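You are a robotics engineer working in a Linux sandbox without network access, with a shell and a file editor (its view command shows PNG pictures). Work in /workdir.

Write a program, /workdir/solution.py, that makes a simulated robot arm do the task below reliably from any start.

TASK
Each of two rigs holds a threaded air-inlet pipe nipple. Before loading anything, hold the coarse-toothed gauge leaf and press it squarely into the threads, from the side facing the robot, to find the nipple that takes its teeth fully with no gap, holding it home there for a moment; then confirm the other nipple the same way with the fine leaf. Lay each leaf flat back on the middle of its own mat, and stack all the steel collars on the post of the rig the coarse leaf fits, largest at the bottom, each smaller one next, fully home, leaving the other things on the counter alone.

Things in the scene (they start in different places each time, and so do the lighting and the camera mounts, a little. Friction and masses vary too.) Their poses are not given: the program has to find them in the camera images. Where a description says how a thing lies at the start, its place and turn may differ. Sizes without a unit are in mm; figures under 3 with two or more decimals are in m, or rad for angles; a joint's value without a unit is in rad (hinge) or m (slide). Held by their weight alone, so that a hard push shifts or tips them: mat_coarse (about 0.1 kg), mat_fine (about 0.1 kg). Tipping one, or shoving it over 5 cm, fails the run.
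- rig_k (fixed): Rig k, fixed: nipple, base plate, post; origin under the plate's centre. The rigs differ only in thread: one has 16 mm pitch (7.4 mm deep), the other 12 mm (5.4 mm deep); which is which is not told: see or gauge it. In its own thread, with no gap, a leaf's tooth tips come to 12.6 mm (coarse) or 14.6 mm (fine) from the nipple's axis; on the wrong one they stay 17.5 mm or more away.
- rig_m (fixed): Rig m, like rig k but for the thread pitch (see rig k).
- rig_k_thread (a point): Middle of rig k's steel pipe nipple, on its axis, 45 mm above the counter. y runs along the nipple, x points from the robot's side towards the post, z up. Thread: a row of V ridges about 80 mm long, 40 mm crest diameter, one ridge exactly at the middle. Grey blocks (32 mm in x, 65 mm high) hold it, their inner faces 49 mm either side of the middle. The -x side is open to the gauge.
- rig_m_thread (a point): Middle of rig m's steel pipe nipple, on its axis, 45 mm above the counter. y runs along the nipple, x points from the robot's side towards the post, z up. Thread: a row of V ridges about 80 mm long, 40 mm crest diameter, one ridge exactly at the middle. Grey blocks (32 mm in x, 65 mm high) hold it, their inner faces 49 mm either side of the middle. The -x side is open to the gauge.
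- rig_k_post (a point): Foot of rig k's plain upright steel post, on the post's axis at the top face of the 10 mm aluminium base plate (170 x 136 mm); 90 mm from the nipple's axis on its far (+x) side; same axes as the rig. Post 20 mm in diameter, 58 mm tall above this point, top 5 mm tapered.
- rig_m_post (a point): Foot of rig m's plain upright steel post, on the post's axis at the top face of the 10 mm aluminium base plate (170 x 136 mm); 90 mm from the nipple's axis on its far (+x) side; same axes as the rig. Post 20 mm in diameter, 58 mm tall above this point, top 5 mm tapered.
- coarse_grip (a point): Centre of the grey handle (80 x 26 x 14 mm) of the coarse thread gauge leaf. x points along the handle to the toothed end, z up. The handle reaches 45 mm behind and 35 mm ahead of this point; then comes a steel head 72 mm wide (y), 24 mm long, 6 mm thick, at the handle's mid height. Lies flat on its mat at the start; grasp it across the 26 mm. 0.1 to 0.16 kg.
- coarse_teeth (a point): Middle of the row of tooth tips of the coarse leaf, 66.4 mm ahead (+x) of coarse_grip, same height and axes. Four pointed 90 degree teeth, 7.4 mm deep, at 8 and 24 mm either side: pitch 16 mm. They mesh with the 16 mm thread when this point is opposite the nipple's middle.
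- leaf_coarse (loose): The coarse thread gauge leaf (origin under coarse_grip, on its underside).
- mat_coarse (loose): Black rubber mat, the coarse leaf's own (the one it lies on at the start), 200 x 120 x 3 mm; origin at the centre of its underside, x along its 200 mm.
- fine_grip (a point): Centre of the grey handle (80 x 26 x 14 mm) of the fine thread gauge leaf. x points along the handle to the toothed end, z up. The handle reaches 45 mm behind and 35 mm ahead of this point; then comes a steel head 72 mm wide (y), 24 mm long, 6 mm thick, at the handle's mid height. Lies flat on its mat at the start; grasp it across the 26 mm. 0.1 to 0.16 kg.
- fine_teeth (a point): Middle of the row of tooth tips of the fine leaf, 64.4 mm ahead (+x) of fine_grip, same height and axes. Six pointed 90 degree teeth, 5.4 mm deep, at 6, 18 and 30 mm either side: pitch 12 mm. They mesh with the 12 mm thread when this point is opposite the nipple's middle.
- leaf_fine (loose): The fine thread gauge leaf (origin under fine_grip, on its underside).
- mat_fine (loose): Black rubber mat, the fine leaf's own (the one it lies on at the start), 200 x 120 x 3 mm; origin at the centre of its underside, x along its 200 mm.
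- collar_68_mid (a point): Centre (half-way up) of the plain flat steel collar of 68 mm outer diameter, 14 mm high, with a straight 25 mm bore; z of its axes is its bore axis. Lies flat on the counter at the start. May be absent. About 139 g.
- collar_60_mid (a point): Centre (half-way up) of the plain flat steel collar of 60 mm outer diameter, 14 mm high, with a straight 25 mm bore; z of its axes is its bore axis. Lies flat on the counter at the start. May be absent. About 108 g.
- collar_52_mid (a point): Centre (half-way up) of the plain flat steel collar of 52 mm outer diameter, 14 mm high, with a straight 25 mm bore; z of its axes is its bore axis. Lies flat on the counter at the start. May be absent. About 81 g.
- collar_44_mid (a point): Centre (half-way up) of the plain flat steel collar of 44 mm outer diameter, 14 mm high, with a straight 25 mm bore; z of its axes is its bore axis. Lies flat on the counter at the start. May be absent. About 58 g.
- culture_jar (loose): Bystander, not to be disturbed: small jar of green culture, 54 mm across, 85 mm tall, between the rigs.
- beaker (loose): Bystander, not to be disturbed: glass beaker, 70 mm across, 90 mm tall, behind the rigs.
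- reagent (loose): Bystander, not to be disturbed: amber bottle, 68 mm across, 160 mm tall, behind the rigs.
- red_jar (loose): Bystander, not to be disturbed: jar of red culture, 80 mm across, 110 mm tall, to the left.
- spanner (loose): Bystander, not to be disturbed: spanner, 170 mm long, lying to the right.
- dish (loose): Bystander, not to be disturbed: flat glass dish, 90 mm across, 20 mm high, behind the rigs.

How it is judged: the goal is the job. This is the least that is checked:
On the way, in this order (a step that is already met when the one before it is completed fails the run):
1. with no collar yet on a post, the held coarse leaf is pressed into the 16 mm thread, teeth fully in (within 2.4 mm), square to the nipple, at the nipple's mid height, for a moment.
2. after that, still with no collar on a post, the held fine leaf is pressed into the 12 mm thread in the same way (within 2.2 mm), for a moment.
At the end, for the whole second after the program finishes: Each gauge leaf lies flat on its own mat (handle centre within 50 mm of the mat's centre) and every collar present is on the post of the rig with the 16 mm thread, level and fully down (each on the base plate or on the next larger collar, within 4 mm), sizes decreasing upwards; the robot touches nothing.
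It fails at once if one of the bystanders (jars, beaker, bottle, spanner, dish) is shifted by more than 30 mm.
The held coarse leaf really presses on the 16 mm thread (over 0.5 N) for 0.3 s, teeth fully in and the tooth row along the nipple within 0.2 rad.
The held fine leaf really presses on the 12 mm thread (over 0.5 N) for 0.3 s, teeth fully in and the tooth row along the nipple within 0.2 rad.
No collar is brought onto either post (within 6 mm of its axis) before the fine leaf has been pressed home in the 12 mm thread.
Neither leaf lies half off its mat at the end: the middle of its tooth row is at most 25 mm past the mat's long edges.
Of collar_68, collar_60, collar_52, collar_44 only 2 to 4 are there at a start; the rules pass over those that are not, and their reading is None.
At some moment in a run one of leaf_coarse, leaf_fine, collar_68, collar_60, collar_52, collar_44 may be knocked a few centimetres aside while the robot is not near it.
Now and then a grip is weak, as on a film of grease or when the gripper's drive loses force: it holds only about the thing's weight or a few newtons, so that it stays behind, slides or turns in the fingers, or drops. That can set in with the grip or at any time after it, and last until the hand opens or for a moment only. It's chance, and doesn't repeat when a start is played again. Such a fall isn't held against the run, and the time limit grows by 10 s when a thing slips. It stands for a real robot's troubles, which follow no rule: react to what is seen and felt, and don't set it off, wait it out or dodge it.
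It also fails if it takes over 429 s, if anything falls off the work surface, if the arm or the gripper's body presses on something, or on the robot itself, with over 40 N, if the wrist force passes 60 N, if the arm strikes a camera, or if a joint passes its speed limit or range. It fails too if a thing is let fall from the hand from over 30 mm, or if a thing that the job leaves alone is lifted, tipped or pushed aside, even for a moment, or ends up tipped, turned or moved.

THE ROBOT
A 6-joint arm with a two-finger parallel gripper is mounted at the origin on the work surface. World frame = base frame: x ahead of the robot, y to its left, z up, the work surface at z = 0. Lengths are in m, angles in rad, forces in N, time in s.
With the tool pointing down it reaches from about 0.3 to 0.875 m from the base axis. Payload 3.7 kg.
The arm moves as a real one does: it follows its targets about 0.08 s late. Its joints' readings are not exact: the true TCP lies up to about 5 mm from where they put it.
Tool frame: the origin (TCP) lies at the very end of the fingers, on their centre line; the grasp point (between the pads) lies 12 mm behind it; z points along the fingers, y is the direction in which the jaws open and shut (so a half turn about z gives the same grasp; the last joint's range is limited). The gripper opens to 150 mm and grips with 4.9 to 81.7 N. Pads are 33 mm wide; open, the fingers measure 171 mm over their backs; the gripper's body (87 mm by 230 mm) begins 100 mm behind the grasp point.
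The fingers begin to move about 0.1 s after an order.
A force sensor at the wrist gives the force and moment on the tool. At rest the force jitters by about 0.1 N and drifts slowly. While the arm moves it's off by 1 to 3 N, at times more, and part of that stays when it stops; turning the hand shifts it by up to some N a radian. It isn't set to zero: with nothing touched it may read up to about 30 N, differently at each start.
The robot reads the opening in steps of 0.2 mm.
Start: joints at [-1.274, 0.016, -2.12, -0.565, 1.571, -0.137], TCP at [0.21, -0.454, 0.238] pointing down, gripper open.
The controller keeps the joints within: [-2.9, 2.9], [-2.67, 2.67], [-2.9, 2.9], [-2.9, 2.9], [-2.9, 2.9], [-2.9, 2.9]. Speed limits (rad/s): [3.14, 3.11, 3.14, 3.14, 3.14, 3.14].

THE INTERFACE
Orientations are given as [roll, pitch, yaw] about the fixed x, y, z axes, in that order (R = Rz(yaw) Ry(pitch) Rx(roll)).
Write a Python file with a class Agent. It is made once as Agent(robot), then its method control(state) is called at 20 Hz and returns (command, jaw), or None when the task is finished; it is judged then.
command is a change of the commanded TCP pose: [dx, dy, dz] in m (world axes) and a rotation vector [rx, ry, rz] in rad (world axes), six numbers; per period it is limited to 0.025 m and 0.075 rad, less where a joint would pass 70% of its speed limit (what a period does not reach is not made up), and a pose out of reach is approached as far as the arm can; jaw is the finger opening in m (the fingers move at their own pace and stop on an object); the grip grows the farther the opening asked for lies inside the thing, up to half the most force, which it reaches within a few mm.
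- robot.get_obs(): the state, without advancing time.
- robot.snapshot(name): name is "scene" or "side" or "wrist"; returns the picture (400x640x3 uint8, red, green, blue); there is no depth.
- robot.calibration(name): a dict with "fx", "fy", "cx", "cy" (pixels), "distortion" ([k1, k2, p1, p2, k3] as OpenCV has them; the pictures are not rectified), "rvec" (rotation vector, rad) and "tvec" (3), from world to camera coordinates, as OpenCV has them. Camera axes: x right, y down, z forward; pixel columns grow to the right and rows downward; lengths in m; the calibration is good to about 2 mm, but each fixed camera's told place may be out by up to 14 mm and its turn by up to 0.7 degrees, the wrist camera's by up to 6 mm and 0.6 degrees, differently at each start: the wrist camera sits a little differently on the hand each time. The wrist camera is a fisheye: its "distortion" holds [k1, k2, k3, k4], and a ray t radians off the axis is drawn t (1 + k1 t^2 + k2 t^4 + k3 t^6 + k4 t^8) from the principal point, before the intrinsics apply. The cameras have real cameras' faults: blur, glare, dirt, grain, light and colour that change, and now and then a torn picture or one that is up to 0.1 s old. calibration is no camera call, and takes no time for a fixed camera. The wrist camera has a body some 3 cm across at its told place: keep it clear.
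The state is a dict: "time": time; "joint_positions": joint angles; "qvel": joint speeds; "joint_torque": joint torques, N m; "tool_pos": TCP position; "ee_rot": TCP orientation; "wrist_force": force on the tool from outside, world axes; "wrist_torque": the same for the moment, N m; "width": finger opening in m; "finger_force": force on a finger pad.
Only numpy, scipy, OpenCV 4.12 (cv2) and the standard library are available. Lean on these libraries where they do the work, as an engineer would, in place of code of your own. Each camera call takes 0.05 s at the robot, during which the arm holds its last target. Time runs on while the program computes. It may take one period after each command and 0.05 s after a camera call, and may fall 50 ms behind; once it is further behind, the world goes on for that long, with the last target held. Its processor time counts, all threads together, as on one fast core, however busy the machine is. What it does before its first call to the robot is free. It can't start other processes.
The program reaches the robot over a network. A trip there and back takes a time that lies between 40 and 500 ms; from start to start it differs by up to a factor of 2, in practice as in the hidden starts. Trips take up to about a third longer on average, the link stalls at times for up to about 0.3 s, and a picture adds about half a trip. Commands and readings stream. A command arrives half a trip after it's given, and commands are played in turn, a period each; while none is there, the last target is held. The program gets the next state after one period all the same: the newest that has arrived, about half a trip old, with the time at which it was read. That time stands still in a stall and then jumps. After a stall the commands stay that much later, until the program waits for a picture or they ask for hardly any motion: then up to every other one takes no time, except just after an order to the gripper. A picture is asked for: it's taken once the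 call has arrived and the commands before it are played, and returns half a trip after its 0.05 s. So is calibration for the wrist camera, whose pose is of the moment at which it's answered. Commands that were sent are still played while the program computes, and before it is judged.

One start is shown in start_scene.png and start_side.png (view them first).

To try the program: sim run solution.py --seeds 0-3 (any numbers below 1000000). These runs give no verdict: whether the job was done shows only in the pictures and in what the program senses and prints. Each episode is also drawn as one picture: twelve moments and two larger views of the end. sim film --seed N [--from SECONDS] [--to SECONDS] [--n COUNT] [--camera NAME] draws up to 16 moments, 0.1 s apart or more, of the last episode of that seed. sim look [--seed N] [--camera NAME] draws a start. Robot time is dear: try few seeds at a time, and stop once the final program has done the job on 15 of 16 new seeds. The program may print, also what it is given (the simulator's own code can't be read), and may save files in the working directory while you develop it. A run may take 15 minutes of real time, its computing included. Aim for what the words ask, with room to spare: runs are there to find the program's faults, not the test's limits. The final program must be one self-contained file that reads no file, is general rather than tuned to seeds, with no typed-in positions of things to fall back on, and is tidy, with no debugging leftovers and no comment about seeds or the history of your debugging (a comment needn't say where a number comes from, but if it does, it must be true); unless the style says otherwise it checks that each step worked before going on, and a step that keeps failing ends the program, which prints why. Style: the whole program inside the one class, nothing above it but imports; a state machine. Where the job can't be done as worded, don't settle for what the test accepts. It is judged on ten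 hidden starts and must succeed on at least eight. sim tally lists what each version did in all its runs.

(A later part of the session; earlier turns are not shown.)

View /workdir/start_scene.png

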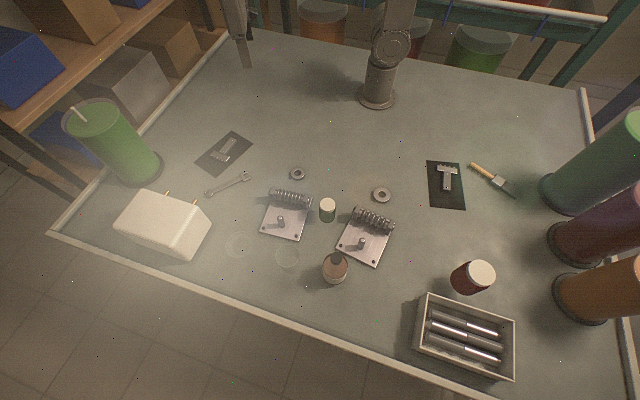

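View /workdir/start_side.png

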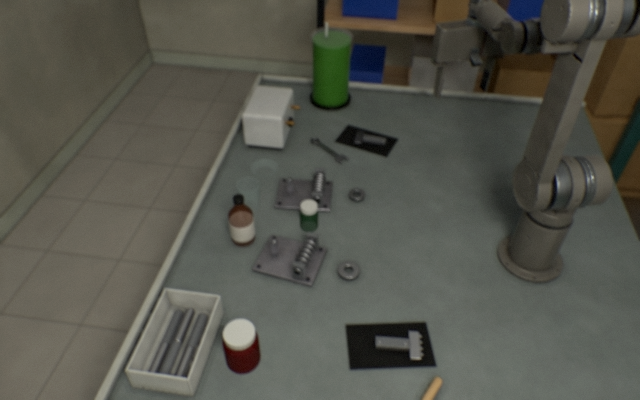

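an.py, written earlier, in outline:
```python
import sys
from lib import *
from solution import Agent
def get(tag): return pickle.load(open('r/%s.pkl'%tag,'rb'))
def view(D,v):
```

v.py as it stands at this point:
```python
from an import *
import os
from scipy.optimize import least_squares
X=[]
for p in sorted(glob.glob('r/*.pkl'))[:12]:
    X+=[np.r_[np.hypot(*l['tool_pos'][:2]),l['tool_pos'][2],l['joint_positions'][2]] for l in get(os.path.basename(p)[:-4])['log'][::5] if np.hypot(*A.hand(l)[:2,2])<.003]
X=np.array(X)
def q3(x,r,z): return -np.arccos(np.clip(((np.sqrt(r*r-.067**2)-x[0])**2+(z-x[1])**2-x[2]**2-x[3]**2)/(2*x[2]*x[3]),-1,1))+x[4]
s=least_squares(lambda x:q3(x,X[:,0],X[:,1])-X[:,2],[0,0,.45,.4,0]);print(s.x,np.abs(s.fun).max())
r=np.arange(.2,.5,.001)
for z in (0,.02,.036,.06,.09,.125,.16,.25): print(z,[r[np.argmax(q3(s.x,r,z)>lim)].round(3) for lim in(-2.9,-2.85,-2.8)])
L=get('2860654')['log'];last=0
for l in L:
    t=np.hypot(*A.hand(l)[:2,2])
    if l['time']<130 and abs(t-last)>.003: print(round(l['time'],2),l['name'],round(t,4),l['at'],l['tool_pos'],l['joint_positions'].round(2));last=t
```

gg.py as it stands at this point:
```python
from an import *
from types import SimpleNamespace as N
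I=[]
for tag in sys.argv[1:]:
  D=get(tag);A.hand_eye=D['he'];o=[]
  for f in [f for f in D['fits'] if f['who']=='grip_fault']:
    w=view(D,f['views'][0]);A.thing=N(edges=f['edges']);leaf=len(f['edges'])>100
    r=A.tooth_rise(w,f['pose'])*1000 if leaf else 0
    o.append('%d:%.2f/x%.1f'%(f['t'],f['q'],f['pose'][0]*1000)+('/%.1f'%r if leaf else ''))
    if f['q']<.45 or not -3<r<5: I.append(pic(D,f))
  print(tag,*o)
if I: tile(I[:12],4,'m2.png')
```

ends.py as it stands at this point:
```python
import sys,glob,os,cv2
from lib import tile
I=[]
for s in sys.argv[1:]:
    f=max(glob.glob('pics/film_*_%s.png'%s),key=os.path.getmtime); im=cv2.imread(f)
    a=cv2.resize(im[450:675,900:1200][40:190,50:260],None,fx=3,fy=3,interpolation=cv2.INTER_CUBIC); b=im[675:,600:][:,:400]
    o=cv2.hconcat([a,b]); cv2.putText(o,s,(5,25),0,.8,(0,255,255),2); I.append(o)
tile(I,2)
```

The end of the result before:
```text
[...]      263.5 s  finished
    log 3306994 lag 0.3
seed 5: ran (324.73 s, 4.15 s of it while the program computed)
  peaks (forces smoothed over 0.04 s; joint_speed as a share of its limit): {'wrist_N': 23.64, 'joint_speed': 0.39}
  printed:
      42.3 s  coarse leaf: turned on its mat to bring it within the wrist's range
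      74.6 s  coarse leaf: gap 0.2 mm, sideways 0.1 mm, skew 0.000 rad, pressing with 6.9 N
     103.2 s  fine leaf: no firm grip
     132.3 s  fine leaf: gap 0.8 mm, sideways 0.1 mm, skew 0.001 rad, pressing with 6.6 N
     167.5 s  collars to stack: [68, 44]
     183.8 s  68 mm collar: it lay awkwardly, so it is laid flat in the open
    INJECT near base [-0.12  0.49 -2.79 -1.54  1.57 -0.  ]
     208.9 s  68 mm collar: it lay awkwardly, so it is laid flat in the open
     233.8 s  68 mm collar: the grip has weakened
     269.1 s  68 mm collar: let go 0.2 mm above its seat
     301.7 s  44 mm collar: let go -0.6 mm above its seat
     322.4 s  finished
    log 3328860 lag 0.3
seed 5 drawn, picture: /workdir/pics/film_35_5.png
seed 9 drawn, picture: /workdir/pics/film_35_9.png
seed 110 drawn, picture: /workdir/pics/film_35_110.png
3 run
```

```bash
cd /workdir; cat > v.py <<'E'
from an import *
for tag in '3306428 3306994 3328860'.split():
    L=get(tag)['log'];t=np.array([np.hypot(*A.hand(l)[:2,2]) for l in L]);Q=np.array([l['joint_positions'] for l in L])
    print(tag,'tilt med %.4f end %.4f'%(np.median(t),t[-1]),Q.min(0).round(2),Q.max(0).round(2))
E
python3 v.py; python3 gg.py 3306428 3306994 3328860; md5sum solution.py; sim run solution.py --seeds 2001-2004
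```

```text
3306428 tilt med 0.0012 end 0.0003 [-1.27 -0.19 -2.82 -1.86  1.43 -0.72] [ 0.73  0.74 -1.63 -0.11  1.57  2.54]
3306994 tilt med 0.0008 end 0.0003 [-1.27 -0.19 -2.82 -1.86  1.57 -1.57] [ 0.73  0.76 -1.74 -0.52  1.57  1.22]
3328860 tilt med 0.0007 end 0.0002 [-1.27 -0.19 -2.82 -1.87  1.57 -1.07] [ 0.73  0.75 -1.82 -0.51  1.57  2.53]
3306428 31:0.83/x-10.3/0.4 38:0.48/x-9.9/2.8 50:0.52/x-10.2/-0.4 78:0.87/x-10.3/1.5 83:0.51/x-9.2/-3.9 101:0.27/x-11.3/7.6 199:0.60/x0.5 202:0.60/x0.3 227:0.49/x-0.4 232:0.57/x0.2
3306994 33:0.86/x-10.7/0.1 40:0.77/x-11.0/1.0 51:0.84/x-11.1/0.8 82:0.91/x-9.4/0.5 89:0.74/x-8.9/1.0 99:0.61/x-9.3/1.5 198:0.71/x0.2 202:0.54/x-0.1 227:0.71/x0.5 232:0.62/x-0.1
3328860 56:0.88/x-10.2/1.8 62:0.60/x-9.6/1.8 74:0.40/x-9.7/-3.1 116:0.85/x-9.5/1.7 122:0.50/x-9.7/-0.4 132:0.44/x-9.5/2.7 233:0.56/x2.3 252:0.43/x0.1 256:0.64/x0.2 284:0.55/x0.3 289:0.60/x0.1
77c35bac4f065c590c1e6166c66c00bf  solution.py
seed 2001: ran (289.42 s, 4.07 s of it while the program computed)
  peaks (forces smoothed over 0.04 s; joint_speed as a share of its limit): {'wrist_N': 13.56, 'joint_speed': 0.4}
  printed:
      50.3 s  coarse leaf: gap -0.8 mm, sideways -0.1 mm, skew 0.000 rad, pressing with 7.8 N
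      87.2 s  fine leaf: turned on its mat to bring it within the wrist's range
     118.4 s  fine leaf: gap -0.5 mm, sideways -0.1 mm, skew -0.000 rad, pressing with 6.9 N
     154.9 s  collars to stack: [68, 60, 52, 44]
     184.9 s  68 mm collar: let go 0.2 mm above its seat
     214.3 s  60 mm collar: let go 0.4 mm above its seat
     241.7 s  52 mm collar: let go 0.4 mm above its seat
     267.5 s  44 mm collar: let go 0.2 mm above its seat
     287.5 s  finished
seed 2002: ran (221.82 s, 3.62 s of it while the program computed)
  peaks (forces smoothed over 0.04 s; joint_speed as a share of its limit): {'wrist_N': 11.95, 'joint_speed': 0.4}
  printed:
      53.4 s  coarse leaf: gap -0.2 mm, sideways 0.1 mm, skew -0.000 rad, pressing with 7.4 N
      89.9 s  fine leaf: raising the handle by 0.5 rad to clear the jar
     104.5 s  fine leaf: gap 0.2 mm, sideways -0.0 mm, skew 0.002 rad, pressing with 7.6 N
     139.4 s  collars to stack: [68, 60]
     169.0 s  68 mm collar: let go 0.3 mm above its seat
     199.3 s  60 mm collar: let go 0.7 mm above its seat
     219.9 s  finished
seed 2003: ran (263.97 s, 3.82 s of it while the program computed)
  peaks (forces smoothed over 0.04 s; joint_speed as a share of its limit): {'wrist_N': 19.22, 'joint_speed': 0.4}
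  printed:
      54.3 s  coarse leaf: gap -0.7 mm, sideways 0.2 mm, skew 0.001 rad, pressing with 7.4 N
      89.9 s  fine leaf: raising the handle by 0.7 rad to clear the jar
     104.8 s  fine leaf: gap 0.6 mm, sideways -0.2 mm, skew 0.006 rad, pressing with 7.3 N
     142.6 s  collars to stack: [68, 52, 44]
     174.2 s  68 mm collar: let go 4.8 mm above its seat
     209.7 s  52 mm collar: let go 1.1 mm above its seat
     240.5 s  44 mm collar: let go 0.4 mm above its seat
     261.9 s  finished
seed 2004: ran (285.19 s, 4.17 s of it while the program computed)
  peaks (forces smoothed over 0.04 s; joint_speed as a share of its limit): {'wrist_N': 24.23, 'joint_speed': 0.39}
  printed:
      53.2 s  coarse leaf: gap -0.6 mm, sideways -0.0 mm, skew -0.002 rad, pressing with 7.0 N
     105.3 s  fine leaf: gap -0.0 mm, sideways -0.1 mm, skew 0.000 rad, pressing with 6.6 N
     143.4 s  collars to stack: [68, 52, 44]
     177.4 s  68 mm collar: let go 1.4 mm above its seat
     207.5 s  52 mm collar: let go 1.3 mm above its seat
     236.1 s  44 mm collar: let go 1.2 mm above its seat
     252.6 s  coarse leaf: found 43 mm from where it was
     254.3 s  coarse leaf: it has been moved from the middle of its mat
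     283.2 s  finished
seed 2001 drawn, picture: /workdir/pics/film_39_2001.png
seed 2002 drawn, picture: /workdir/pics/film_39_2002.png
seed 2003 drawn, picture: /workdir/pics/film_39_2003.png
seed 2004 drawn, picture: /workdir/pics/film_39_2004.png
4 run
```

```bash
cd /workdir; python3 ends.py 2001 2002 2003 2004; sim film --seed 2002 --from 88 --to 104 --n 4 --camera wrist; sim film --seed 2003 --from 88 --to 104 --n 4 --camera wrist; sim film --seed 2003 --from 160 --to 180 --n 8 --camera wrist; ls -t pics/part* | head -3 > parts.txt; python3 -c "
import cv2
I=[cv2.imread(l.strip()) for l in open('parts.txt')][::-1];print([i.shape for i in I]);w=max(i.shape[1] for i in I)
cv2.imwrite('m2.png',cv2.vconcat([cv2.copyMakeBorder(i,0,0,0,w-i.shape[1],0) for i in I]))"
```

View /workdir/m.png

View /workdir/m2.png

```text
picture: /workdir/pics/part_2_2002.png
picture: /workdir/pics/part_3_2003.png
picture: /workdir/pics/part_4_2003.png
[(900, 1200, 3), (900, 1200, 3), (900, 1200, 3)]
```

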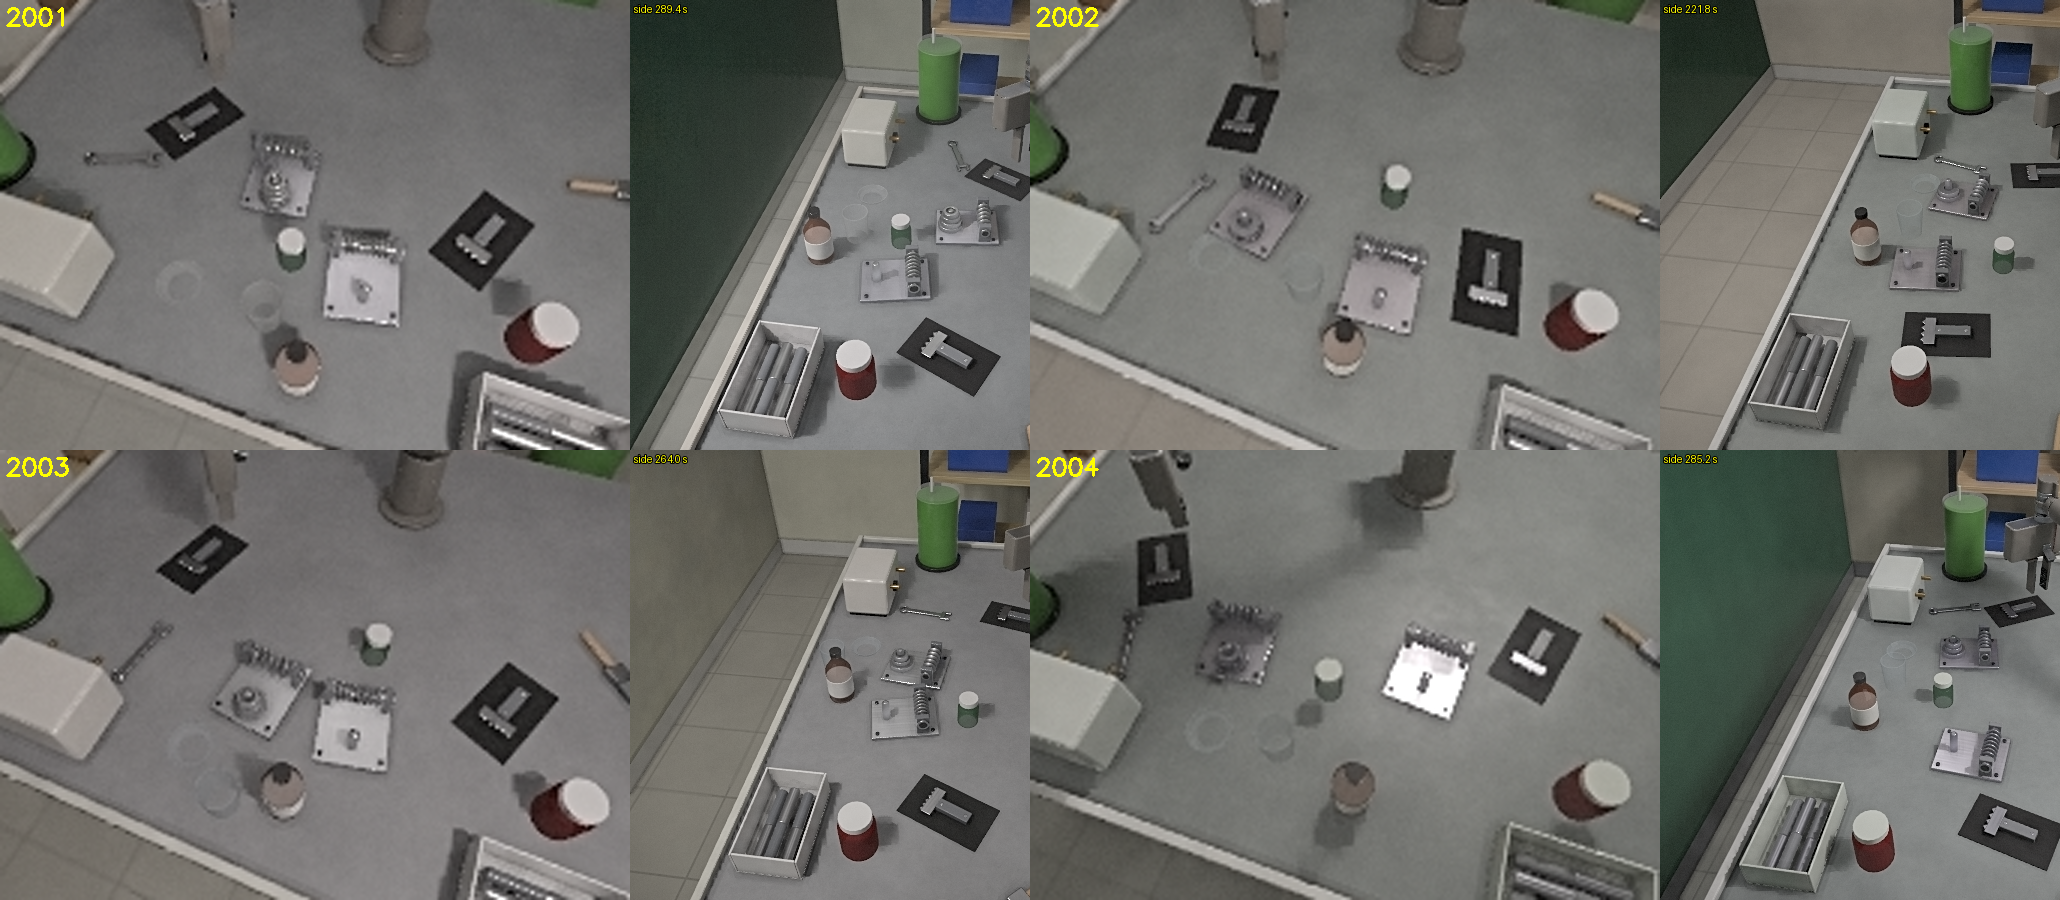

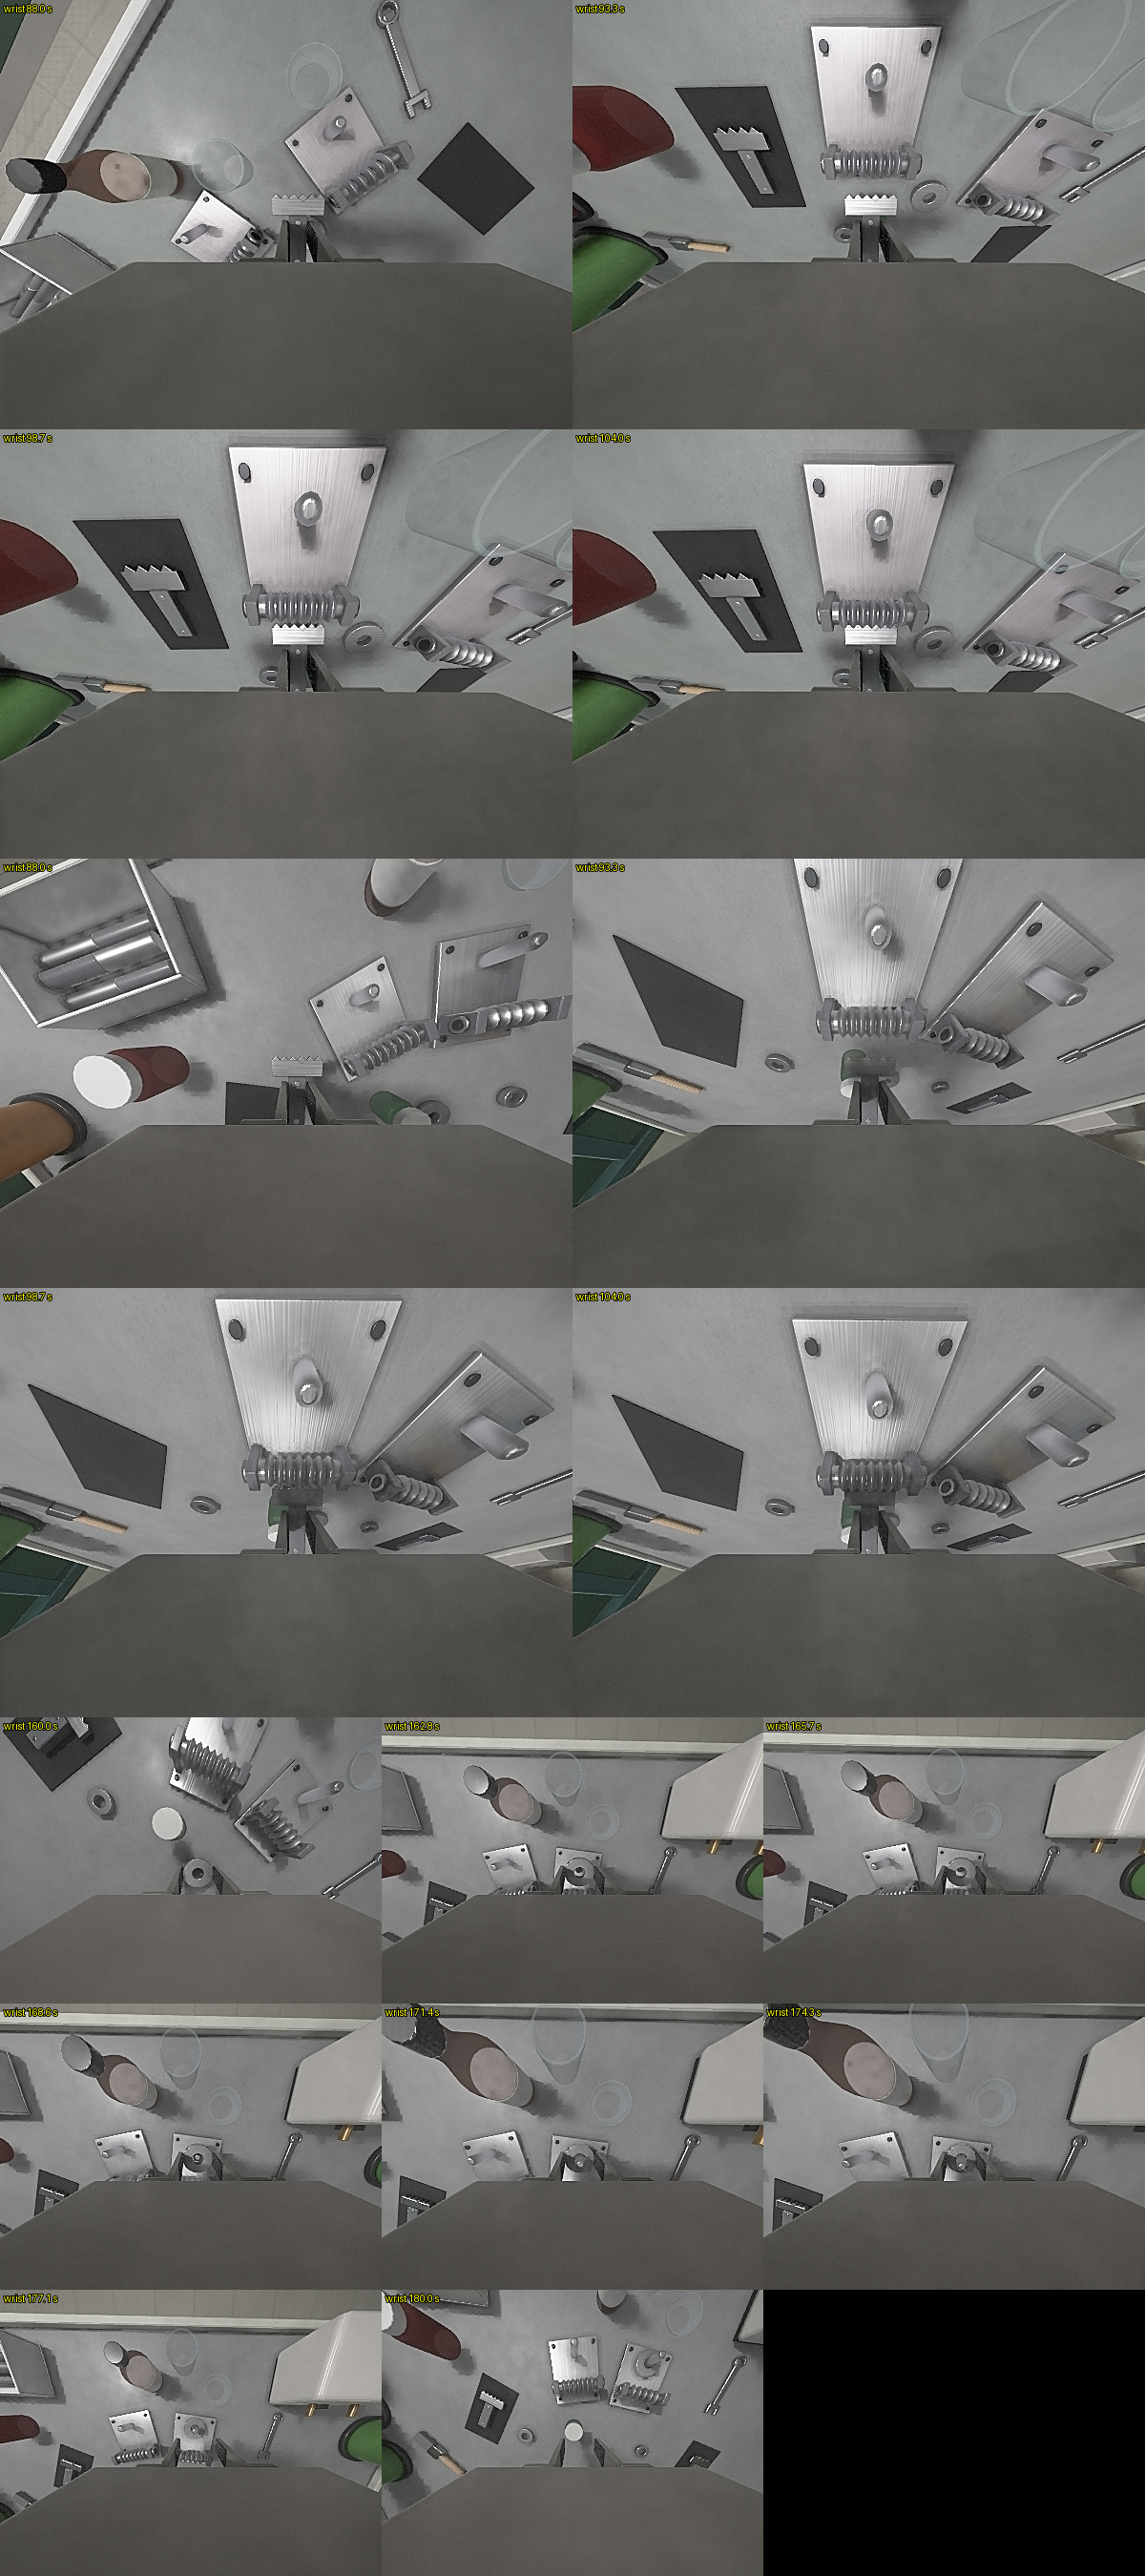

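```bash
cd /workdir; mkdir -p sv; cat > sv_tail.py <<'E'

import pickle,time
Base=Agent
class Agent(Base):
    def find_bystanders(s,fixed,views):
        super().find_bystanders(fixed,views); tag='%d'%(time.time()*100%1e7)
        pickle.dump(([(v.image,v.matrix,v.distortion,v.to_camera,v.fisheye,v.clear>0) for v in fixed+views],s.rigs,s.collars,s.bystanders),open('sv/%s.pkl'%tag,'wb'))
        print(tag,[(s.apply(np.linalg.inv(s.frame(r.pose)),s.bystanders[0][0][:3])[:2]*1000).round().tolist() for r in s.rigs],s.bystanders[0][1])
    def state_inspect_rigs(s):
        yield np.zeros(4); return 'done'
E
cat solution.py sv_tail.py > sv.py; sim run sv.py --seeds 2002,2003,104,127 | grep -v -e peaks -e drawn -e printed
cat > v.py <<'E'
from an import *
I=[]
for p in sorted(glob.glob('sv/*.pkl')):
    V,rigs,cols,by=pickle.load(open(p,'rb'));W=[]
    for im,K,d,T,fe,cl in V:
        w=A.make_view(im,dict(fx=K[0,0],fy=K[1,1],cx=K[0,2],cy=K[1,2],distortion=d),T,fe);w.clear=cl.astype('f4');W.append(w)
    r,l=sorted(x.pose[1] for x in rigs)
    jar=A.find_colour(W,(-.5,1,-.5),(.015,.035,.055),(.33,.85,r-.05,l+.05))
    pl=A.plan_view(W[2:],.085,A.around(jar,.065));print(p,jar,by[0][0][:2],A.peaks(pl,[A.score_map(pl,A.circle(0,0,0,.025,1,64))],.02,2),[c.pose[:2] for c in cols])
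    j=by[0][0];m=np.vstack([A.circle(j[0],j[1],.085,.025),A.circle(j[0],j[1],0,.027)])
    I.append(draw(A,W[4],m,np.zeros(6),k=2,box=(170,0,500,310)))
tile(I,4)
E
python3 v.py
```

View /workdir/m.png

```text
seed 2002: ran (16.08 s, 2.32 s of it while the program computed)
    3421969 [[-190.0, -23.0], [-171.0, 218.0]] 0.027
seed 2003: ran (16.91 s, 2.48 s of it while the program computed)
    3422040 [[-180.0, 160.0], [-163.0, 21.0]] 0.027
seed 104: ran (16.42 s, 2.45 s of it while the program computed)
    3422749 [[-54.0, 126.0], [-66.0, -129.0]] 0.027
seed 127: ran (16.06 s, 2.5 s of it while the program computed)
    3422564 [[125.0, -108.0], [7.0, 247.0]] 0.027
4 run
sv/3421969.pkl [0.475 0.043 0.   ] [0.472 0.04 ] [(np.float32(0.9560043), array([0.472, 0.04 ]), np.int64(0)), (np.float32(0.34415713), array([0.432, 0.09 ]), np.int64(0))] [array([0.41 , 0.104]), array([ 0.544, -0.056])]
sv/3422040.pkl [0.495 0.061 0.   ] [0.486 0.046] [(np.float32(0.94261086), array([0.486, 0.046]), np.int64(0)), (np.float32(0.174581), array([0.526, 0.08 ]), np.int64(0))] [array([ 0.428, -0.046]), array([ 0.422, -0.204]), array([0.438, 0.208])]
sv/3422564.pkl [0.63  0.132 0.   ] [0.639 0.139] [(np.float32(0.9390522), array([0.639, 0.139]), np.int64(0)), (np.float32(0.19651137), array([0.599, 0.081]), np.int64(0))] [array([0.58 , 0.038]), array([ 0.488, -0.144]), array([ 0.622, -0.452])]
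sv/3422749.pkl [0.59  0.011 0.   ] [0.597 0.02 ] [(np.float32(0.8844869), array([0.597, 0.02 ]), np.int64(0)), (np.float32(0.21877322), array([ 0.645, -0.05 ]), np.int64(0))] [array([0.412, 0.178]), array([ 0.362, -0.282]), array([0.496, 0.122]), array([ 0.508, -0.018])]
```

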